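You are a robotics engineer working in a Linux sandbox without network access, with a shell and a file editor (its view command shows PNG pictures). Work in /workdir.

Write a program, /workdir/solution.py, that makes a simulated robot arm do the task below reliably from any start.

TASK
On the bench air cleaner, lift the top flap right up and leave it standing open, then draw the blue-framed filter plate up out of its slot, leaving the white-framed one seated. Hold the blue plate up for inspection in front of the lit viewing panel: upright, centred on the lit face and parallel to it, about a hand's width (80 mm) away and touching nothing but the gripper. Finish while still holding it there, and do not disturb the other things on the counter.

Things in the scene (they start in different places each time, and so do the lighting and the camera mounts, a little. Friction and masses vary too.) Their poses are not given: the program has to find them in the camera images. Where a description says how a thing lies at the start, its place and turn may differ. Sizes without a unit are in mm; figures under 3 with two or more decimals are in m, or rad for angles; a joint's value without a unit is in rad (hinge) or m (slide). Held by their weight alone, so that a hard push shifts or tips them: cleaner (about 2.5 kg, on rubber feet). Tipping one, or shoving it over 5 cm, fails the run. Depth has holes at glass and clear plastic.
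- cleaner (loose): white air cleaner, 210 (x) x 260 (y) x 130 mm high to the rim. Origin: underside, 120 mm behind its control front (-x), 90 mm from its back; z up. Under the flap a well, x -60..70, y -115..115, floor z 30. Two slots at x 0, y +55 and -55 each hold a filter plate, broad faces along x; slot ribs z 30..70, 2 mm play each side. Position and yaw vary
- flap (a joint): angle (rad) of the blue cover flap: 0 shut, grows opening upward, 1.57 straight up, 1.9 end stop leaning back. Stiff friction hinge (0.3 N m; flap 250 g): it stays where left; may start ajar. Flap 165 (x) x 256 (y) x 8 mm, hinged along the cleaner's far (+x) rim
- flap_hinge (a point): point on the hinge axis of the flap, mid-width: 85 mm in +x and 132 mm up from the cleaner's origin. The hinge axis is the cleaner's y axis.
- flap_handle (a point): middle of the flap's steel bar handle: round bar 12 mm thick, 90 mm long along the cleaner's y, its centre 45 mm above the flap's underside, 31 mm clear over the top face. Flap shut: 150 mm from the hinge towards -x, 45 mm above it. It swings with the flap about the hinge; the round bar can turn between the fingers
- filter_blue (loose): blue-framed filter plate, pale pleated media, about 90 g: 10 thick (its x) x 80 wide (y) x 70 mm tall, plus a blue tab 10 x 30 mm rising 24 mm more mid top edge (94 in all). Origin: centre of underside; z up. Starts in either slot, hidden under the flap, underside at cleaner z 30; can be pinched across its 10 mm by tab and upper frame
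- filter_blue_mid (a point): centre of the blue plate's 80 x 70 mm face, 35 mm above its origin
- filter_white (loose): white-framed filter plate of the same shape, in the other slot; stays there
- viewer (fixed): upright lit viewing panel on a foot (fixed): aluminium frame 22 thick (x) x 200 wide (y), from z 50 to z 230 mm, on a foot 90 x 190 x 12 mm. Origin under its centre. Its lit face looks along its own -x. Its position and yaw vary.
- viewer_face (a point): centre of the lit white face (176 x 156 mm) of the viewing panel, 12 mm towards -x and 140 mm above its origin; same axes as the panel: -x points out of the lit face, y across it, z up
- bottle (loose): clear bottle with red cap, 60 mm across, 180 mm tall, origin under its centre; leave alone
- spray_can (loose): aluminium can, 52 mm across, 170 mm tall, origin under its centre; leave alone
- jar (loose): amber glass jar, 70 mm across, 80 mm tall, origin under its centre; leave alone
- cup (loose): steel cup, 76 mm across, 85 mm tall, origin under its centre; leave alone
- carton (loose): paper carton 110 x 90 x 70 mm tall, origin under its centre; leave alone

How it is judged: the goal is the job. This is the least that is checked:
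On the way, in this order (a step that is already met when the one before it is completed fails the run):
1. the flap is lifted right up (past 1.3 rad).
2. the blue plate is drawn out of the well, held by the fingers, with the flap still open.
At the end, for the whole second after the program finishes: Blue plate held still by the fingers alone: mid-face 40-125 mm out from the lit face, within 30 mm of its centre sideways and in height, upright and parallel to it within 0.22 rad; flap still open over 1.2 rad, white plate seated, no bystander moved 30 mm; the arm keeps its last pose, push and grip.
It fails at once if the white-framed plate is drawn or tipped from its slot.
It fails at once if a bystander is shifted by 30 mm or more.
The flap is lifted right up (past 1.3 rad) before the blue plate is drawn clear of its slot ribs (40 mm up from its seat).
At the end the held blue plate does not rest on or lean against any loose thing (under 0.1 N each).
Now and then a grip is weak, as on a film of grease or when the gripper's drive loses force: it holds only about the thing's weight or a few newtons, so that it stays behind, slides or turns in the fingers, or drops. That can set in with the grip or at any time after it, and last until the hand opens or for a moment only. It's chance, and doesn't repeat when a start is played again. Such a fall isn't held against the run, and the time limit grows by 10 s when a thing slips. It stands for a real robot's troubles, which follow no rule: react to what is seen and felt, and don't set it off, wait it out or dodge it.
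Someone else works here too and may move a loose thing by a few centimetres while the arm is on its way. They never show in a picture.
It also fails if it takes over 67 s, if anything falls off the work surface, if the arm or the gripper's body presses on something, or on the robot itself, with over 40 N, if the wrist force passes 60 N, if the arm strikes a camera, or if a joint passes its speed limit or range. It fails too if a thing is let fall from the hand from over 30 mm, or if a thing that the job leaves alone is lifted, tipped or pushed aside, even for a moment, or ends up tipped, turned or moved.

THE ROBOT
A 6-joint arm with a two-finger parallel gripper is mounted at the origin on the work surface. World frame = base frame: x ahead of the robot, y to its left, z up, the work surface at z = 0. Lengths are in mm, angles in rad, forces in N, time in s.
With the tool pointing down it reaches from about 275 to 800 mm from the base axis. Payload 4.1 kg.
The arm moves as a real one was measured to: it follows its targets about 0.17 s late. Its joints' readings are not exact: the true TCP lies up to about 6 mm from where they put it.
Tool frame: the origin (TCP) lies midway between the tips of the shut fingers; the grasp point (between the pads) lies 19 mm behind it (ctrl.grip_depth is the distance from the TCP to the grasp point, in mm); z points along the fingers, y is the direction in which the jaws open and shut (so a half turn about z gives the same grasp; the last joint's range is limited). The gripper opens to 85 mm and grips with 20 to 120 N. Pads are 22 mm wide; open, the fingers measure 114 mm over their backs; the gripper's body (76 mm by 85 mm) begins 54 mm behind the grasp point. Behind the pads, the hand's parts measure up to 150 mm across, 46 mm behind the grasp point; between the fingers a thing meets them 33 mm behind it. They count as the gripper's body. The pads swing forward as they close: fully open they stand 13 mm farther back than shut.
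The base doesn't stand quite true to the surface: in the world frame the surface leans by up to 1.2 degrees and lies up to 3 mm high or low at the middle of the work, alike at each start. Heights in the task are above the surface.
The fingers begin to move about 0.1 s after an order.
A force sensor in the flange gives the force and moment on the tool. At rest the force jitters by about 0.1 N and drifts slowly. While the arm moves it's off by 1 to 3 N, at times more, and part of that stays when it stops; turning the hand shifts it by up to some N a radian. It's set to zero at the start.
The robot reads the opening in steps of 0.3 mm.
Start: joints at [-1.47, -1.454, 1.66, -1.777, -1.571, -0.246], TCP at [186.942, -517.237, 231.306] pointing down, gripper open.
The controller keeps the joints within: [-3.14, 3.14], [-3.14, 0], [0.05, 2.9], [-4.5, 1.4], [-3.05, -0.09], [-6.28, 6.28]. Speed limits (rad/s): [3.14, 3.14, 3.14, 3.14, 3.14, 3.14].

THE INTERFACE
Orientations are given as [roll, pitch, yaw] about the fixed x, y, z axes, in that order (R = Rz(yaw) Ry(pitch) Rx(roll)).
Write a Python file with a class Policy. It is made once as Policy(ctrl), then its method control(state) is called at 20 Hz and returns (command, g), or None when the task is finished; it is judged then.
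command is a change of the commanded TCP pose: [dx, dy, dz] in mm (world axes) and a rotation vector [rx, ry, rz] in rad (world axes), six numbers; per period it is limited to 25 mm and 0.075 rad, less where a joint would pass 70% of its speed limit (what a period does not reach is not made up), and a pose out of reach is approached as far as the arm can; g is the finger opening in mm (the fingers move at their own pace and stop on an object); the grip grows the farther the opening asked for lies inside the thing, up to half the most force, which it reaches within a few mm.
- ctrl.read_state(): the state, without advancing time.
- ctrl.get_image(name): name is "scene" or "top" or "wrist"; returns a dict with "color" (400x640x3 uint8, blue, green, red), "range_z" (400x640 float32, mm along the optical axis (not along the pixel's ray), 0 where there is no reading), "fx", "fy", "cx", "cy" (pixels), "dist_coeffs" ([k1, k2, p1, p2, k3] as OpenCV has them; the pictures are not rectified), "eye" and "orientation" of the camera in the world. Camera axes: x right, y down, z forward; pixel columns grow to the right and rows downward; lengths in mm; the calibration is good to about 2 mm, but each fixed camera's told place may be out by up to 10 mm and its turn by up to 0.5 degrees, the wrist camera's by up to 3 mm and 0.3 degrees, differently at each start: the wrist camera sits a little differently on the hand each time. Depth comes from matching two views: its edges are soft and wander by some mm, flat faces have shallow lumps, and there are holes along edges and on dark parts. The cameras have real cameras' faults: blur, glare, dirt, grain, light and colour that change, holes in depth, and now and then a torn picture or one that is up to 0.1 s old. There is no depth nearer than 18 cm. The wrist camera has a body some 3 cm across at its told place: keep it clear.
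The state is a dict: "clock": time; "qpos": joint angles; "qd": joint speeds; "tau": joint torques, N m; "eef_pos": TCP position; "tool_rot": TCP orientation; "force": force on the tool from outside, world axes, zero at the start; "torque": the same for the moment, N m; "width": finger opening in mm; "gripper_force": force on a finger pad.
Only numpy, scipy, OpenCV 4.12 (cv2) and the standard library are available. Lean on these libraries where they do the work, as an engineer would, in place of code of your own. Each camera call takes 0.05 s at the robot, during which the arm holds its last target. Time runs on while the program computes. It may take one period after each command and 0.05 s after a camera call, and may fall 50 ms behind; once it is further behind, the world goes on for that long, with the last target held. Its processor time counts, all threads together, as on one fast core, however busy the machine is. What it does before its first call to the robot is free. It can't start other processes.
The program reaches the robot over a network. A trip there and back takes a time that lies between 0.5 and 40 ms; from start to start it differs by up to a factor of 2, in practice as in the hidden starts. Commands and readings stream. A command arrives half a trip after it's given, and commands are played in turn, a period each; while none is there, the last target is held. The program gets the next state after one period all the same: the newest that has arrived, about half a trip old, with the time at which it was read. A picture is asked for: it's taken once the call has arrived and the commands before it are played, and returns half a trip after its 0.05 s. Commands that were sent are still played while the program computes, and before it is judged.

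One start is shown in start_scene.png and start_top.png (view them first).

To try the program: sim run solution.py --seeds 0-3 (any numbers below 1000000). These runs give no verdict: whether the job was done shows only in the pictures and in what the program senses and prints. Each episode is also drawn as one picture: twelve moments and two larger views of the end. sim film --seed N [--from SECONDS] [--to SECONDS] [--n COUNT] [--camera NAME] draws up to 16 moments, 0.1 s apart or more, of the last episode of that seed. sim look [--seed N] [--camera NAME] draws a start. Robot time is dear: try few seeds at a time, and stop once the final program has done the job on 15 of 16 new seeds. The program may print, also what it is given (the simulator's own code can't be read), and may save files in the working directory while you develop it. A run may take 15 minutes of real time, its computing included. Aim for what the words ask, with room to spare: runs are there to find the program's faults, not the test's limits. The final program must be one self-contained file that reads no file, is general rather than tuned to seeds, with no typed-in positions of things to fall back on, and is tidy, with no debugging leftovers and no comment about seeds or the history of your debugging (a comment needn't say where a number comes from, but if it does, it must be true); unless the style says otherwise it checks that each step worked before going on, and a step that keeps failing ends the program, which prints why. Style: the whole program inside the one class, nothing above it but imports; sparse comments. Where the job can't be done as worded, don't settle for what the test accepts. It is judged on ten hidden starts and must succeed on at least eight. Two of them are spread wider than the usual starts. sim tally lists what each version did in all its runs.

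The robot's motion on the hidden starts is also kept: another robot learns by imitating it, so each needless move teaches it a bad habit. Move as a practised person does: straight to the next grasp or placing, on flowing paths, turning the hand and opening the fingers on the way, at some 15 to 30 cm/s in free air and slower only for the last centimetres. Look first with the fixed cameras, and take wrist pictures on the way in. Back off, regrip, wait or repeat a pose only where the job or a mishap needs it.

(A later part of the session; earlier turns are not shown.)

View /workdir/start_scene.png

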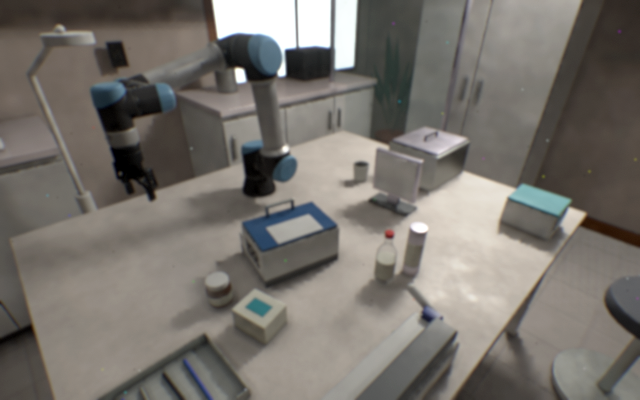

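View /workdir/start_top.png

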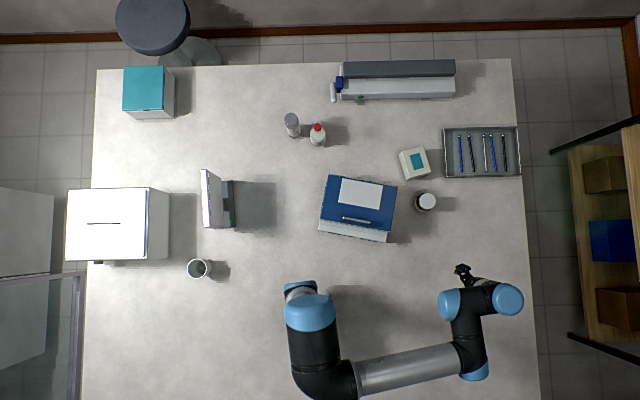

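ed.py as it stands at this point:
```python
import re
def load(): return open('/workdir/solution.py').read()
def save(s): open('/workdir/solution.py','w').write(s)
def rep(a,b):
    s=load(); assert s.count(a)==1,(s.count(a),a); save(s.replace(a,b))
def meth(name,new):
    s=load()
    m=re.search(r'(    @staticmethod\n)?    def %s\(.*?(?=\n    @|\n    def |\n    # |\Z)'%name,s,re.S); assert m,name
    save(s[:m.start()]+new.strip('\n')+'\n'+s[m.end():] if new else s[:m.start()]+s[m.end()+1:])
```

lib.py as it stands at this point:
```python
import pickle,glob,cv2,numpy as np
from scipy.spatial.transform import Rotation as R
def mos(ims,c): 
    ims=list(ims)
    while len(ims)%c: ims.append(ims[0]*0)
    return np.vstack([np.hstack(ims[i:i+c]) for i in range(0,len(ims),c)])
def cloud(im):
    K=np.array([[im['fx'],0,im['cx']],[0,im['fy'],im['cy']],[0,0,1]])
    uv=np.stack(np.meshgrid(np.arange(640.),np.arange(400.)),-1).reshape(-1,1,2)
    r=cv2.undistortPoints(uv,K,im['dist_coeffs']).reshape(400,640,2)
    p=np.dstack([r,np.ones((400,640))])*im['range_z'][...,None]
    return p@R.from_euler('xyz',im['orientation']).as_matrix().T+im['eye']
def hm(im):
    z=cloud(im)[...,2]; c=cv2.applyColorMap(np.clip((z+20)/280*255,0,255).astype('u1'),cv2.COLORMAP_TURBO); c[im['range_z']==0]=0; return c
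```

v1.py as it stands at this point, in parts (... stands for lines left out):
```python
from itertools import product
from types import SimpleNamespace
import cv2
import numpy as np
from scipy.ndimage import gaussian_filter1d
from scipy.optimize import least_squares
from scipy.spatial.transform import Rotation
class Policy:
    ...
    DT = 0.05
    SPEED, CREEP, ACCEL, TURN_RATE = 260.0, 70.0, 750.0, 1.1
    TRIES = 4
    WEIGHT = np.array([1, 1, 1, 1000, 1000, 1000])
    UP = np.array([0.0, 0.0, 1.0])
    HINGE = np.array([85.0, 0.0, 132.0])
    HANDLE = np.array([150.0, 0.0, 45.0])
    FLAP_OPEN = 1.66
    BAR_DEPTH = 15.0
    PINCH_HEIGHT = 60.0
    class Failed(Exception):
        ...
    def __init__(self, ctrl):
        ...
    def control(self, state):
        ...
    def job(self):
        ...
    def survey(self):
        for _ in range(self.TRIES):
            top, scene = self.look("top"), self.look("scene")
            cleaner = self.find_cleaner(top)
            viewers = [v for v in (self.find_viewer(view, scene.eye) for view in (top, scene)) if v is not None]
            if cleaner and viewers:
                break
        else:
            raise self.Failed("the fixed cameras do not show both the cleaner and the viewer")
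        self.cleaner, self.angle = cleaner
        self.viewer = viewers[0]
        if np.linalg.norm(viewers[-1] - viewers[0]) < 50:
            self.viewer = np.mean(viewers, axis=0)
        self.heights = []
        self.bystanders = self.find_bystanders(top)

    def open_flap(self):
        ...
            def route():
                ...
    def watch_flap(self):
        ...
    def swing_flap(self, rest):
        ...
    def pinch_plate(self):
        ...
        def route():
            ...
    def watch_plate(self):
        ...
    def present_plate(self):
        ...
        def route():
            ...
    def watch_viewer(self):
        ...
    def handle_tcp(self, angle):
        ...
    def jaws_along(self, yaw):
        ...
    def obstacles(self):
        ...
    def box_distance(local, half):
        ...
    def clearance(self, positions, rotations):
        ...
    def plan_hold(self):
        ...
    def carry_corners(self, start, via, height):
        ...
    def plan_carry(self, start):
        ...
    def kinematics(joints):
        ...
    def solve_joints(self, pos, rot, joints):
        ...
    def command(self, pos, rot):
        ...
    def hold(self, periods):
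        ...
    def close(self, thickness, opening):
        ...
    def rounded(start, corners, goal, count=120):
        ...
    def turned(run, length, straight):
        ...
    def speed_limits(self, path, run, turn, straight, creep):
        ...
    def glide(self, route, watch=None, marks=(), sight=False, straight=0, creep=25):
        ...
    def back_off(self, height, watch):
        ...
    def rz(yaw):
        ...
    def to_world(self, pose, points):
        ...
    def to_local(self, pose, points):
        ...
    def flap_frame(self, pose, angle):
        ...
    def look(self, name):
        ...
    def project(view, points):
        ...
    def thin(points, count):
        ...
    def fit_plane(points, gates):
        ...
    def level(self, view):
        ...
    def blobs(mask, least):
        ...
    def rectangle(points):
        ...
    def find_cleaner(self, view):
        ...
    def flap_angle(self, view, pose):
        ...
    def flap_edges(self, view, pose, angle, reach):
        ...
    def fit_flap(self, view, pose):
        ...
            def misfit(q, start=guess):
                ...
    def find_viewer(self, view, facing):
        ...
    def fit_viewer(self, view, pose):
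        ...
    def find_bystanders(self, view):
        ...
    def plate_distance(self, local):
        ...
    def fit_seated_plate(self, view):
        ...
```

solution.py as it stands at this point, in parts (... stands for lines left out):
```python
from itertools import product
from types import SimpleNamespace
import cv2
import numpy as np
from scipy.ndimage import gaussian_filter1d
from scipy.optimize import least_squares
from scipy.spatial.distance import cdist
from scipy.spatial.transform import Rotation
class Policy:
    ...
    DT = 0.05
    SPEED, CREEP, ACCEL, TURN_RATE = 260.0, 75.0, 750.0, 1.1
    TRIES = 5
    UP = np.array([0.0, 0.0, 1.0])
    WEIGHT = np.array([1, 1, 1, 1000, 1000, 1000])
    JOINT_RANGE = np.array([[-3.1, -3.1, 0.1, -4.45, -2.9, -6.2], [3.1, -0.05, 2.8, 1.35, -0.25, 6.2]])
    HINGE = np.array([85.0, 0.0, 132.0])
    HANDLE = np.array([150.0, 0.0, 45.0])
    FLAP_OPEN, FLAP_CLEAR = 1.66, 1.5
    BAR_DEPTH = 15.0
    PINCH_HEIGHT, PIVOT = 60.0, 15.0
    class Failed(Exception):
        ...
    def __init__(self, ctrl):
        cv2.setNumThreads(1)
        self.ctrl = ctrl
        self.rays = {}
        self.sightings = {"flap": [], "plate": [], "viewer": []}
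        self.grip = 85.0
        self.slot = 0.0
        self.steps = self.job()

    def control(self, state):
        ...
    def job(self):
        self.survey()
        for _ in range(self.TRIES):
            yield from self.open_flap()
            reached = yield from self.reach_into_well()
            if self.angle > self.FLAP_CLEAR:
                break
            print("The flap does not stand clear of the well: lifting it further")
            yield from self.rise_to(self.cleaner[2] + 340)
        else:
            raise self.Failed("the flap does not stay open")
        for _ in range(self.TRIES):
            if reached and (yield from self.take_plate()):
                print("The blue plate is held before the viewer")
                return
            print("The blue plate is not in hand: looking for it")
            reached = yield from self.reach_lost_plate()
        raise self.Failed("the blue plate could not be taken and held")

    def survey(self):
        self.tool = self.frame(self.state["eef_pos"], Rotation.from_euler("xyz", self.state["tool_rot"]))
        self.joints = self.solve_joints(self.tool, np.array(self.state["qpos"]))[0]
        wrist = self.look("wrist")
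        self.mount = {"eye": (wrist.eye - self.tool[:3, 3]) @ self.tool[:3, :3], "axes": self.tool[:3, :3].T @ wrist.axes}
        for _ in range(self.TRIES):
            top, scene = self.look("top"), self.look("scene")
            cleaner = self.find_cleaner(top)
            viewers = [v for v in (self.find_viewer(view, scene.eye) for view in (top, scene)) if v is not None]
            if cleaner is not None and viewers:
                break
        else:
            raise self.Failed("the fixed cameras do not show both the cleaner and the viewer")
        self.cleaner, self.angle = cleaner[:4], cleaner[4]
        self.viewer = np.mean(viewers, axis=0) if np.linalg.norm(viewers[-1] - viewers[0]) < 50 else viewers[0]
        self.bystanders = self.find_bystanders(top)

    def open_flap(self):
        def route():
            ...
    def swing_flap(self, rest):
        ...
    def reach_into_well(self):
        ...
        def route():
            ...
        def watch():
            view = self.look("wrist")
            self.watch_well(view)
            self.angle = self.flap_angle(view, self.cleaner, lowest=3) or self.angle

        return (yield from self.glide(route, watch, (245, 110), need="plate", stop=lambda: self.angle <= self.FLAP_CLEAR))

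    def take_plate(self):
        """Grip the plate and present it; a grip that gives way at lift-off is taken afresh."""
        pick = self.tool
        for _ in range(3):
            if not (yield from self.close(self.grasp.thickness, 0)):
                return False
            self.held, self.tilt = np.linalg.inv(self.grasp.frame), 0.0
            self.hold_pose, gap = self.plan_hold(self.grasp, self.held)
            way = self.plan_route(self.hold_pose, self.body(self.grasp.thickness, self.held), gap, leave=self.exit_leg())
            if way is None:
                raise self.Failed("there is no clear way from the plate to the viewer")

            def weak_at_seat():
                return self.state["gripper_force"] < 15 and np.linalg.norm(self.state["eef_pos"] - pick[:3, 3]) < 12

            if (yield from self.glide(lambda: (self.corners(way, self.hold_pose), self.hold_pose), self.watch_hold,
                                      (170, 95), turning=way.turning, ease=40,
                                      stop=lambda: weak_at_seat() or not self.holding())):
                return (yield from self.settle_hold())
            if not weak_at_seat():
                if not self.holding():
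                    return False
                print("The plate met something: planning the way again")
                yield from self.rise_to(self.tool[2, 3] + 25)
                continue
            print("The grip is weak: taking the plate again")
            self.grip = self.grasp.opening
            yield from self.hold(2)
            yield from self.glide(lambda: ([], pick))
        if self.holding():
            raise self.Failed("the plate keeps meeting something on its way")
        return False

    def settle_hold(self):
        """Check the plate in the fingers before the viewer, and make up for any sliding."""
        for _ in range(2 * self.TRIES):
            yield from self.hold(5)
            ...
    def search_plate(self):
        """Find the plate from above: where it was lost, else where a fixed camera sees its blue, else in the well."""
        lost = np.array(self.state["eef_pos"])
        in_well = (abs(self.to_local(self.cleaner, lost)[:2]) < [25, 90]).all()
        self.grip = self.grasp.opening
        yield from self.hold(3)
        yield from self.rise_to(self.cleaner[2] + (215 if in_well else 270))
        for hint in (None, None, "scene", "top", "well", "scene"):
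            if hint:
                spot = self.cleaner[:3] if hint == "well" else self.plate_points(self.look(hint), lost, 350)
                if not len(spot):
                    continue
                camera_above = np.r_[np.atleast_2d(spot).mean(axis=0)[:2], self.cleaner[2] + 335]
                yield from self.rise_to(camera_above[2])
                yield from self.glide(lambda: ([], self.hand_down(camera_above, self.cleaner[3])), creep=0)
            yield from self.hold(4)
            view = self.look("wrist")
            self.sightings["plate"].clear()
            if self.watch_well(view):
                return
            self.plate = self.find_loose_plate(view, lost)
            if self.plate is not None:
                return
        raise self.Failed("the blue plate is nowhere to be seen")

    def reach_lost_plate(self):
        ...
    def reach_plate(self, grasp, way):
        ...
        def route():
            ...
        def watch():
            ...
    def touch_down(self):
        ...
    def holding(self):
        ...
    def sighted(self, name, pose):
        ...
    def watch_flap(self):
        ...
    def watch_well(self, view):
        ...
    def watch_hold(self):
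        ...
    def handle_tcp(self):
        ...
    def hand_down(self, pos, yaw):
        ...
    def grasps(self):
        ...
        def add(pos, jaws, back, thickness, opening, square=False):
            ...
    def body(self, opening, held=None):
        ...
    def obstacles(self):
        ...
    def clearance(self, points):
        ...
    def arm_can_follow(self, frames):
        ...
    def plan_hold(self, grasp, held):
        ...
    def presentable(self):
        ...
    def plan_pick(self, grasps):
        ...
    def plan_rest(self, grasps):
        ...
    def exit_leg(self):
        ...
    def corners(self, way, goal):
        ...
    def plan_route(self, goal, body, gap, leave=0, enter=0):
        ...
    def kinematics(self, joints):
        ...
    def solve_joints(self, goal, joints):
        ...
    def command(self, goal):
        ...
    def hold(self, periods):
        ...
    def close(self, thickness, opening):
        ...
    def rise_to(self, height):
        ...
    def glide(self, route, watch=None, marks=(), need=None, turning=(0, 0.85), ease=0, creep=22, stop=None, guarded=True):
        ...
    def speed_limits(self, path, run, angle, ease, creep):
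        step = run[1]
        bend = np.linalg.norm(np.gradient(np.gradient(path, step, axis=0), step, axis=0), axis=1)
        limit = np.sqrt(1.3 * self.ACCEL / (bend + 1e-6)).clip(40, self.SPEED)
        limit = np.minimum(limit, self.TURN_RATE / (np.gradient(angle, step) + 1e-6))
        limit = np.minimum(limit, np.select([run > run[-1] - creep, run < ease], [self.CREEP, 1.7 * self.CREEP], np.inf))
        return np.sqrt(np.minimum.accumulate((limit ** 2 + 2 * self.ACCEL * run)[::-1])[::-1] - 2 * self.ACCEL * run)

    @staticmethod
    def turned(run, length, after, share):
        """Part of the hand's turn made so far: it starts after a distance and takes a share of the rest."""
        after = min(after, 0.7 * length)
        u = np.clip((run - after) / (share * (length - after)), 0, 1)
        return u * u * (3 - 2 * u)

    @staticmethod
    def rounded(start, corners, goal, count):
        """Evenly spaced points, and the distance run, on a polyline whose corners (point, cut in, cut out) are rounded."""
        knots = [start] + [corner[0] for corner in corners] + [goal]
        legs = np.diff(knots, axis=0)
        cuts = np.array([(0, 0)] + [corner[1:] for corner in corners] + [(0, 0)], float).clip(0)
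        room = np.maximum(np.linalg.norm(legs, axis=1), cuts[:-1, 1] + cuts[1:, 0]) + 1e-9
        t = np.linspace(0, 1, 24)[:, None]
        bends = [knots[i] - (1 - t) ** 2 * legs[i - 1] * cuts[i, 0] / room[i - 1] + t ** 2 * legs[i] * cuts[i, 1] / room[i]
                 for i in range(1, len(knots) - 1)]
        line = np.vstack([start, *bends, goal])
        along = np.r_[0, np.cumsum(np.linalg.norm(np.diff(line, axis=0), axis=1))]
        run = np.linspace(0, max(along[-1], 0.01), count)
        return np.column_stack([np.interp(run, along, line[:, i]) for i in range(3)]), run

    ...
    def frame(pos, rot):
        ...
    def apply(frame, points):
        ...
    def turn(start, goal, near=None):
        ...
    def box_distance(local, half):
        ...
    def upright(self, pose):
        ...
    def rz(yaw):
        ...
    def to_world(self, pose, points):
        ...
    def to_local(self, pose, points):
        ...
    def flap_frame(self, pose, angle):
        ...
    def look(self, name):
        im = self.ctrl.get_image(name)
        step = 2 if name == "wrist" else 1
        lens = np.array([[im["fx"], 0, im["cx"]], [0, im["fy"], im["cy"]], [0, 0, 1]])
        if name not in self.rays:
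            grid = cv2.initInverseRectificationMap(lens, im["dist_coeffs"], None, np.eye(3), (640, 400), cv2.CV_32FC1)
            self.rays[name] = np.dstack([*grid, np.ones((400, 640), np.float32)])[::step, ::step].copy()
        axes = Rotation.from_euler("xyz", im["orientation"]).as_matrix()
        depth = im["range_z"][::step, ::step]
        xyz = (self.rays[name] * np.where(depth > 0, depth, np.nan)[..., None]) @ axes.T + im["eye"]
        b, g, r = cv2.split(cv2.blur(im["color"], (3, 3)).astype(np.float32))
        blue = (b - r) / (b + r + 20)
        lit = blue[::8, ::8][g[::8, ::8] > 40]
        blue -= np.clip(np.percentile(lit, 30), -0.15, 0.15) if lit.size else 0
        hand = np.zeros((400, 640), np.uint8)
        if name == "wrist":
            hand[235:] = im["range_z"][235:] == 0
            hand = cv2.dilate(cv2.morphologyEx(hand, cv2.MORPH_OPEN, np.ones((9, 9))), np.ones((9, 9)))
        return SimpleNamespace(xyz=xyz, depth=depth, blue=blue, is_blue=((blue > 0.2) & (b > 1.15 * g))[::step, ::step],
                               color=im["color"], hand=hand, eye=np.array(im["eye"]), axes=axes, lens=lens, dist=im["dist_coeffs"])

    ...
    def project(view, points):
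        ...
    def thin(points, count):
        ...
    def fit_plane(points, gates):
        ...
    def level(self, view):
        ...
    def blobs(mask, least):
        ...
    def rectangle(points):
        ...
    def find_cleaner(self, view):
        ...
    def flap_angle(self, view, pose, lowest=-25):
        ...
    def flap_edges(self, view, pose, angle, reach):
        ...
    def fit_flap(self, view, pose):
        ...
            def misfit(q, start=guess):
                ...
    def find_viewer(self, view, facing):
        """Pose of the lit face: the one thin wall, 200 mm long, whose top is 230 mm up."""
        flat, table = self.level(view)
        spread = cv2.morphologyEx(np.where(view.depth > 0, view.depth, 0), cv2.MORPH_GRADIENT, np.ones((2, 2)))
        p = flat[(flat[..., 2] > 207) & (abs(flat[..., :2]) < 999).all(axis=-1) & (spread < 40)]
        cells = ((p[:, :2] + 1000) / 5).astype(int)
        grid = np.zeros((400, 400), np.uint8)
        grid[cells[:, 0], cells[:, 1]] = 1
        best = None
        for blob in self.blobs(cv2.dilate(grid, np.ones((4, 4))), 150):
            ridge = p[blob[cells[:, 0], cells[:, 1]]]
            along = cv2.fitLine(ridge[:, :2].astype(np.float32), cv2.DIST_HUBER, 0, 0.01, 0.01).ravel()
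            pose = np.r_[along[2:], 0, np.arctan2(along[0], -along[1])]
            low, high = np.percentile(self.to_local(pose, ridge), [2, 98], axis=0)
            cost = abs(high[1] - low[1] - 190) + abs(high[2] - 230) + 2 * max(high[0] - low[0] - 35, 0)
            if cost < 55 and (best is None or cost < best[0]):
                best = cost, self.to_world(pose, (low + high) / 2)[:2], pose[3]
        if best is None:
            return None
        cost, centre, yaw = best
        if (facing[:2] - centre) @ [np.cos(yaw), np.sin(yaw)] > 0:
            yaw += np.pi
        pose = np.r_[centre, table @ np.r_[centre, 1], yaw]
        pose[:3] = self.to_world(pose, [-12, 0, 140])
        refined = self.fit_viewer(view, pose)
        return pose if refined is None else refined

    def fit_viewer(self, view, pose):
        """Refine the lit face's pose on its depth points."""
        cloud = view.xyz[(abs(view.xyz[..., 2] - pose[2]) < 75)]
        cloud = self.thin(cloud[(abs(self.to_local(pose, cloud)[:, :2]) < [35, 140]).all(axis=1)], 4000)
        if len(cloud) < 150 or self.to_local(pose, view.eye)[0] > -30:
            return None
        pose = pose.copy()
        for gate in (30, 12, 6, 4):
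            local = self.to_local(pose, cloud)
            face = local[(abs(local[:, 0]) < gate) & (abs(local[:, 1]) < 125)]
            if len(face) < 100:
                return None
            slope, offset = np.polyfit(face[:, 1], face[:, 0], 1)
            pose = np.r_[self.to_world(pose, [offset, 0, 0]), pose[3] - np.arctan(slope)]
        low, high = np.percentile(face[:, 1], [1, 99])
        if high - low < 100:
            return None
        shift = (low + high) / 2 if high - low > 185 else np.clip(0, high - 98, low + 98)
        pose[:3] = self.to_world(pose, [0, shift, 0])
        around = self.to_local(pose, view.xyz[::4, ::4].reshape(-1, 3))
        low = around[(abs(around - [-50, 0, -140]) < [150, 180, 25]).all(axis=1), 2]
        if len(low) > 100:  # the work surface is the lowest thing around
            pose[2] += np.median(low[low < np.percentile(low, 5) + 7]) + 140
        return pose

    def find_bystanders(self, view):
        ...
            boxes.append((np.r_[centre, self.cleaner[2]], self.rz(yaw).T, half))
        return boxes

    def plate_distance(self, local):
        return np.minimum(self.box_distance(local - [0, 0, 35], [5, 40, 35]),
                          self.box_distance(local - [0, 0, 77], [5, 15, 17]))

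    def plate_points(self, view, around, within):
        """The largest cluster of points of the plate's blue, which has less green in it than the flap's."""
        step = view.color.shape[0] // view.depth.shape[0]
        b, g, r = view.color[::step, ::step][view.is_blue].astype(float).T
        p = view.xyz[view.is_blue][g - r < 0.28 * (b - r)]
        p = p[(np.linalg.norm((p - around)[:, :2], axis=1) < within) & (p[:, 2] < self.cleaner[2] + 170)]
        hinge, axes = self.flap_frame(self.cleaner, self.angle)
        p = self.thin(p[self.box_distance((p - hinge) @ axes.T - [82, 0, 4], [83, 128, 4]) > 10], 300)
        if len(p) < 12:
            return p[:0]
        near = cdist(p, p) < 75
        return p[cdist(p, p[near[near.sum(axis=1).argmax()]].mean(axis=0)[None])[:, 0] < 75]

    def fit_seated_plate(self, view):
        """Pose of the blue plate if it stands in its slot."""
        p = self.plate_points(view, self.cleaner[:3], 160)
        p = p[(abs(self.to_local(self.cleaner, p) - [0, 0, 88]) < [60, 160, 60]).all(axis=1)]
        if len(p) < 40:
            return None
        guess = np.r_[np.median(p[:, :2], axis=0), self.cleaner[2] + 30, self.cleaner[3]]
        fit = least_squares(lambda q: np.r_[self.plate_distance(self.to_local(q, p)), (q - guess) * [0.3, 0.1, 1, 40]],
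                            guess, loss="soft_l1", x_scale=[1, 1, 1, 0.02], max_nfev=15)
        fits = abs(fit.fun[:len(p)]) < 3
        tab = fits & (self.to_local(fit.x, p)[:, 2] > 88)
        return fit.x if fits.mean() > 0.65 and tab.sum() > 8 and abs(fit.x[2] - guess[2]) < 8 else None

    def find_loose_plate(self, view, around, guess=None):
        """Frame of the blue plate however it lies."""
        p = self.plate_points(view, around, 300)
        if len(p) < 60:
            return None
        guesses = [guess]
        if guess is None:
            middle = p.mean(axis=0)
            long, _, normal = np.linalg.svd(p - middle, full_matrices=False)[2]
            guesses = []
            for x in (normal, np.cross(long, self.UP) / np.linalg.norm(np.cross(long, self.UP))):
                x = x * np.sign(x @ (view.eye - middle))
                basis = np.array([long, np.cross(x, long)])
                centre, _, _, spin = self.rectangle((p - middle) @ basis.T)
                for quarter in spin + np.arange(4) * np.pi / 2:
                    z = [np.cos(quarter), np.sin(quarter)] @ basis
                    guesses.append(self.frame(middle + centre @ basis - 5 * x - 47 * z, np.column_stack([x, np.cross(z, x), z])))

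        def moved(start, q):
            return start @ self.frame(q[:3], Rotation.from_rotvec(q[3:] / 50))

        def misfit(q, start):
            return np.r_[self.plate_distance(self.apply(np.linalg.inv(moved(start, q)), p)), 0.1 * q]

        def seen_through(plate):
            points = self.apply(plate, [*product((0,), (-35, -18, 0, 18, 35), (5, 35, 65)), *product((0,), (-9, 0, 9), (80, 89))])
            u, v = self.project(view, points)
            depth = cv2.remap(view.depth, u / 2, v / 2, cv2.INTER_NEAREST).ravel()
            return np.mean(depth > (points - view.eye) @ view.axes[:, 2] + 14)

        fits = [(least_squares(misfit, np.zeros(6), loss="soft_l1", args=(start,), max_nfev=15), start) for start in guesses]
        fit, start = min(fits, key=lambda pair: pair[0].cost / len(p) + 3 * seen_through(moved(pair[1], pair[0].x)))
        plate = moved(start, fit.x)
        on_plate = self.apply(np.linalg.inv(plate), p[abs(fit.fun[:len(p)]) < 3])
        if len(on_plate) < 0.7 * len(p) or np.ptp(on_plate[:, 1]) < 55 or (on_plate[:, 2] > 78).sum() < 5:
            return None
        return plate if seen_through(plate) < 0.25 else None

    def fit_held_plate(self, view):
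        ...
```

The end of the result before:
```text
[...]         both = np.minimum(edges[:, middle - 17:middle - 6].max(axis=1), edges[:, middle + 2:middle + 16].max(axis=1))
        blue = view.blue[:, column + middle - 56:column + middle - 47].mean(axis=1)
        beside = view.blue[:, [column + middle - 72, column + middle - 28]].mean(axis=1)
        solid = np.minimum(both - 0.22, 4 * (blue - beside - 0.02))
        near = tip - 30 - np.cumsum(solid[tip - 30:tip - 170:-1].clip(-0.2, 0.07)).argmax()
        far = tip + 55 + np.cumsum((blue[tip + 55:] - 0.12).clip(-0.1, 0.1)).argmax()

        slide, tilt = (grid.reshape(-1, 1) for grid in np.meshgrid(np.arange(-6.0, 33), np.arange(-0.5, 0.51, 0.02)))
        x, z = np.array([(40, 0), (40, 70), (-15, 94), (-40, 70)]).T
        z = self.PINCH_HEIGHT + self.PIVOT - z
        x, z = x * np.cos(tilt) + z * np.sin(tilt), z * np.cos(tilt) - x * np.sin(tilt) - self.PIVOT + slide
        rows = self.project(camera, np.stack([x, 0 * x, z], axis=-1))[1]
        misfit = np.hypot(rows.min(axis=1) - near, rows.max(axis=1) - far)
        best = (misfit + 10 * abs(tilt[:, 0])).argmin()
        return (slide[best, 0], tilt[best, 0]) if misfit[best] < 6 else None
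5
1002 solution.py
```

```bash
cd /workdir; python3 - <<'E'
from ed import *
rep("1.66, 1.5\n","1.66, 1.53\n")
rep("        self.slot = 0.0\n","        self.slot = 0.0\n        self.behind = False\n")
rep('''        self.viewer = np.mean(viewers, axis=0) if np.linalg.norm(viewers[-1] - viewers[0]) < 50 else viewers[0]
''','''        self.viewer = viewers[0]
        if np.linalg.norm(viewers[-1] - viewers[0]) < 50:
            self.viewer[:3] = np.mean(viewers, axis=0)[:3]
''')
meth('take_plate','''
    def take_plate(self):
        """Grip the plate and present it; a grip that gives way at lift-off is taken afresh."""
        pick = self.tool

        def weak_at_seat():
            return self.state["gripper_force"] < 15 and np.linalg.norm(self.state["eef_pos"] - pick[:3, 3]) < 12

        for _ in range(self.TRIES):
            if not (yield from self.close(self.grasp.thickness, 0)):
                return False
            self.held, self.tilt = np.linalg.inv(self.grasp.frame), 0.0
            self.hold_pose, gap = self.plan_hold(self.grasp, self.held)
            way = self.plan_route(self.hold_pose, self.body(self.grasp.thickness, self.held), gap, leave=self.exit_leg())
            if way is None:
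                raise self.Failed("there is no clear way from the plate to the viewer")
            if (yield from self.glide(lambda: (self.corners(way, self.hold_pose), self.hold_pose), self.watch_hold,
                                      (170, 95), turning=way.turning, ease=40,
                                      stop=lambda: weak_at_seat() or not self.holding())):
                return (yield from self.settle_hold())
            if weak_at_seat():
                print("The grip is weak: taking the plate again")
                self.grip = self.grasp.opening
                yield from self.hold(2)
                yield from self.glide(lambda: ([], pick))
            elif self.holding():
                print("The plate met something: planning the way again")
                yield from self.rise_to(self.tool[2, 3] + 25)
            else:
                return False
        raise self.Failed("the grip keeps giving way or the plate keeps meeting something")
''')
rep('(None, None, "scene", "top", "well", "scene")','(None, None, "scene", "top", "well", "top")')
rep('"the blue plate is nowhere to be seen"','"the blue plate cannot be found, or how it lies cannot be made out"')
rep('''                print("The blue plate is held before the viewer")
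''','''                out, across, up = self.to_local(self.viewer, self.apply(self.tool @ self.held, [[0, 0, 35]])[0])
                print(f"The blue plate is held {-out:.0f} mm before the lit face, "
                      f"{across:+.0f} mm across and {up:+.0f} mm up from its centre")
''')
meth('plate_points','''
    def cluster(self, points):
        """The fullest plate-sized group among the points."""
        points = self.thin(points, 300)
        if len(points) < 12:
            return points[:0]
        near = cdist(points, points) < 75
        middle = points[near[near.sum(axis=1).argmax()]].mean(axis=0)
        return points[np.linalg.norm(points - middle, axis=1) < 75]

    def plate_points(self, view, around, within):
        """Points of the plate's blue, which has less green in it than the flap's."""
        step = view.color.shape[0] // view.depth.shape[0]
        b, g, r = view.color[::step, ::step][view.is_blue].astype(float).T
        p = view.xyz[view.is_blue][g - r < 0.3 * (b - r)]
        p = p[(np.linalg.norm((p - around)[:, :2], axis=1) < within) & (p[:, 2] < self.cleaner[2] + 170)]
        hinge, axes = self.flap_frame(self.cleaner, self.angle)
        return self.cluster(p[self.box_distance((p - hinge) @ axes.T - [82, 0, 4], [83, 128, 4]) > 10])
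''')
rep('''        p = self.plate_points(view, self.cleaner[:3], 160)
        p = p[(abs(self.to_local(self.cleaner, p) - [0, 0, 88]) < [60, 160, 60]).all(axis=1)]
''','''        p = view.xyz[view.is_blue]
        p = self.cluster(p[(abs(self.to_local(self.cleaner, p) - [0, 0, 86]) < [60, 160, 55]).all(axis=1)])
''')
meth('project','''
    @staticmethod
    def project(view, points):
        """Pixel columns and rows of points; those far outside the view land just off the picture."""
        cam = (points - view.eye) @ view.axes
        rays = np.clip(cam / np.maximum(cam[..., 2:], 1), -1.2, 1.2)
        rays[..., 2] = 1
        pixels = cv2.projectPoints(rays.reshape(-1, 3), np.zeros(3), np.zeros(3), view.lens, view.dist)[0]
        return tuple(pixels[:, 0, i].reshape(points.shape[:-1]).astype(np.float32) for i in range(2))
''')
rep('''        return SimpleNamespace(xyz=xyz, depth=depth, blue=blue, is_blue=((blue > 0.2) & (b > 1.15 * g))[::step, ::step],
                               color=im["color"], hand=hand, eye=np.array(im["eye"]), axes=axes, lens=lens, dist=im["dist_coeffs"])''','''        is_blue = ((blue > 0.2) & (b > 1.15 * g))[::step, ::step]
        return SimpleNamespace(xyz=xyz, depth=depth, color=im["color"], blue=blue, is_blue=is_blue, hand=hand,
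                               eye=np.array(im["eye"]), axes=axes, lens=lens, dist=im["dist_coeffs"])''')
rep('''                    guesses.append(self.frame(middle + centre @ basis - 5 * x - 47 * z, np.column_stack([x, np.cross(z, x), z])))''','''                    origin = middle + centre @ basis - 5 * x - 47 * z
                    guesses.append(self.frame(origin, np.column_stack([x, np.cross(z, x), z])))''')
rep('''            points = self.apply(plate, [*product((0,), (-35, -18, 0, 18, 35), (5, 35, 65)), *product((0,), (-9, 0, 9), (80, 89))])''','''            points = self.apply(plate, [*product((0,), (-35, -18, 0, 18, 35), (5, 35, 65)),
                                        *product((0,), (-9, 0, 9), (80, 89))])''')
rep('''        low = around[(abs(around - [-50, 0, -140]) < [150, 180, 25]).all(axis=1), 2]
        if len(low) > 100:  # the work surface is the lowest thing around
            pose[2] += np.median(low[low < np.percentile(low, 5) + 7]) + 140''','''        floor = around[(abs(around - [-50, 0, -140]) < [150, 180, 25]).all(axis=1), 2]
        if len(floor) > 100:  # the work surface is the lowest thing around
            pose[2] += np.median(floor[floor < np.percentile(floor, 5) + 7]) + 140''')
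rep('''        """Pose of the lit face: the one thin wall, 200 mm long, whose top is 230 mm up."""''','''        """Pose of the lit face: the side, turned towards a point, of the thin 200 mm wall whose top is 230 mm up."""''')
rep('''        """Evenly spaced points, and the distance run, on a polyline whose corners (point, cut in, cut out) are rounded."""''','''        """Evenly spaced points and their distances along a line with rounded corners (point, cut in, cut out)."""''')
rep("        self.viewer = viewers[0]\n","        self.viewer = viewers[0]\n")
rep('''            viewers = [v for v''','''            # The lit side is taken to be the one that the scene camera sees.
            viewers = [v for v''')
E
awk 'length>125' solution.py
cat > t10.py <<'E'
from lib import *;import time
from solution import Policy
np.set_printoptions(precision=2,suppress=True,linewidth=200)
class C:
    def get_image(s,n): return s.im
T=[];TH=[]
for f in sorted(glob.glob('old/r_*')):
    log,ims,notes,S=pickle.load(open(f,'rb'));p=Policy(C());p.cleaner,p.angle=S['cleaner'],S['angle'];o=[];fl=[];h=[]
    p.mount=dict(eye=np.array([65.95,-6.83,-140.92]),axes=R.from_euler('xyz',[-14.94,-.09,90.01],degrees=True).as_matrix())
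    p.ctrl.im=[i for i in ims if i['name']=='top'][0];c0=p.find_cleaner(p.look('top'))
    for im in ims:
        if im['name']!='wrist':continue
        p.ctrl.im=im;t=time.time();v=p.look('wrist')
        if .5<im['t']<4: r=p.fit_flap(v,c0[:4]);T.append(time.time()-t);fl.append(None if r is None else round(float(np.linalg.norm(r[:3]-p.cleaner[:3])),1))
        if 4.5<im['t']<8.1: r=p.fit_seated_plate(v);o.append(None if r is None else (p.to_local(p.cleaner,r[:3]).round().astype(int).tolist(),p.flap_angle(v,p.cleaner,3)))
        if im['t']>8.5 and 5<im['st']['width']<10.1: r=p.fit_held_plate(v);TH.append(time.time()-t);h.append(r)
    print(f[4:],fl,[x and (x[0],x[1] and round(float(x[1]),2)) for x in o],np.abs(np.array([x for x in h if x]).reshape(-1,2)).max(0,initial=0),h.count(None))
print(np.percentile(T,[50,99]),np.percentile(TH,[50,99]))
E
OMP_NUM_THREADS=1 python3 t10.py
```

```text
                effort += 3 * max(abs(self.solve_joints(goal, self.joints)[0][5] - 1.5) - 2.5, 0)  # leave the wrist room to turn
        effort = [np.linalg.norm(p[:3, 3] - self.plate[:3, 3]) + 50 * np.linalg.norm(self.turn(self.plate, p)) for p in plates]
r_14331.pkl [0.5, 0.4, 0.7, 0.6] [([0, 56, 30], None), ([0, 57, 29], 1.65), ([0, 56, 30], 1.65)] [2.   0.02] 0
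r_14350.pkl [1.4, 1.4, 0.3] [([-2, -55, 27], None), ([-1, -54, 27], 1.63), ([-1, -53, 28], 1.63)] [1.   0.02] 0
r_14381.pkl [0.7, 0.2, 1.2, 0.3] [([3, -54, 29], None), ([2, -53, 29], 1.67), ([3, -54, 29], 1.67)] [3.   0.02] 0
r_14435.pkl [0.7, 1.4, 1.1] [([2, 56, 30], None), ([0, 57, 29], 1.65), ([2, 56, 29], None)] [7. 0.] 0
r_14439.pkl [0.5, 0.3, 1.1, 0.6] [([2, -54, 30], None), ([2, -54, 30], 1.65), ([3, -54, 30], 1.67)] [1.   0.02] 0
r_14461.pkl [0.5, 0.3, 0.9, 0.3] [([0, -55, 29], None), ([1, -54, 28], 1.65), ([1, -55, 29], 1.67)] [7.   0.02] 0
r_14465.pkl [0.3, 0.4, 1.5, 0.4] [([1, -53, 28], None), ([1, -53, 28], 1.65), ([2, -54, 29], 1.67)] [2.   0.02] 0
r_14476.pkl [0.5, 0.2, 1.3, 0.6] [([-1, 57, 30], None), ([-1, 56, 29], 1.65), ([0, 57, 30], 1.65)] [2.   0.02] 0
r_14485.pkl [1.1, 1.3, 0.1] [([-2, 55, 28], None), ([-3, 56, 29], 1.63), ([-2, 57, 29], 1.61)] [3.   0.04] 0
r_14517.pkl [0.6, 0.2, 0.7, 0.8] [([0, -54, 29], None), ([0, -53, 29], 1.65), ([1, -54, 29], 1.67)] [1.   0.02] 0
r_14521.pkl [0.3, 0.7, 0.9, 0.4] [([1, -53, 30], None), ([1, -52, 30], 1.65), ([2, -53, 30], 1.67)] [2.   0.04] 0
r_14524.pkl [0.4, 0.2, 0.9, 1.0] [([0, 57, 29], None), ([0, 57, 29], 1.65), ([0, 57, 29], None)] [2.   0.02] 0
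r_14531.pkl [1.3, 1.0, 0.4] [([2, 56, 29], None), ([1, 56, 29], 1.67), ([2, 56, 29], 1.67), ([2, 56, 29], None)] [1. 0.] 0
r_14540.pkl [0.4, 0.7, 1.1, 0.7] [([0, 55, 29], None), ([-2, 56, 30], 1.65), ([-1, 56, 29], None)] [3.   0.02] 0
r_14547.pkl [0.8, 1.1, 0.6] [([1, -55, 29], None), ([1, -55, 28], 1.65), ([2, -55, 29], None)] [6.   0.02] 0
r_14574.pkl [0.5, 0.3, 1.3, 1.0] [([0, -54, 29], None), ([0, -53, 30], 1.65), ([0, -53, 29], 1.65)] [3.   0.02] 0
r_14587.pkl [0.7, 0.8, 1.5, 0.4] [([1, 56, 28], None), ([0, 55, 29], 1.67), ([0, 56, 29], 1.65)] [1. 0.] 0
r_14613.pkl [0.3, 0.3, 0.2, 0.3] [([2, -53, 28], None), ([2, -54, 28], 1.67), ([2, -53, 29], 1.69)] [2. 0.] 0
r_14627.pkl [0.3, 0.4, 0.2, 0.8] [([1, 57, 28], None), ([0, 57, 29], 1.65), ([0, 57, 29], None)] [0. 0.] 0
r_14628.pkl [0.5, 0.2, 0.3, 0.5] [([0, 56, 30], None), ([-2, 56, 30], 1.65), ([-1, 57, 30], 1.63)] [3.   0.02] 0
r_14628b.pkl [0.7, 0.3, 0.5, 0.6] [([-3, 57, 30], None), ([-2, 57, 30], 1.65), ([-3, 57, 30], None)] [11.  0.] 0
r_14635.pkl [0.5, 0.5, 1.4, 0.1] [([0, 56, 29], None), ([1, 57, 29], 1.65), ([1, 56, 29], None)] [2.   0.02] 0
r_14639.pkl [1.0, 1.0, 0.7, 1.0] [([0, -55, 28], None), ([0, -54, 28], 1.65), ([0, -54, 29], 1.67)] [3.   0.02] 0
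r_14652.pkl [0.4, 0.2, 0.5, 0.9] [([3, -55, 31], None), ([1, -54, 30], 1.63), ([1, -54, 30], 1.63)] [2.   0.02] 0
r_14672.pkl [0.2, 0.2, 1.2, 0.6] [([0, 57, 30], None), ([0, 57, 29], 1.65), ([0, 57, 30], 1.65)] [2.   0.04] 0
[0.04 0.1 ] [0.01 0.02]
```

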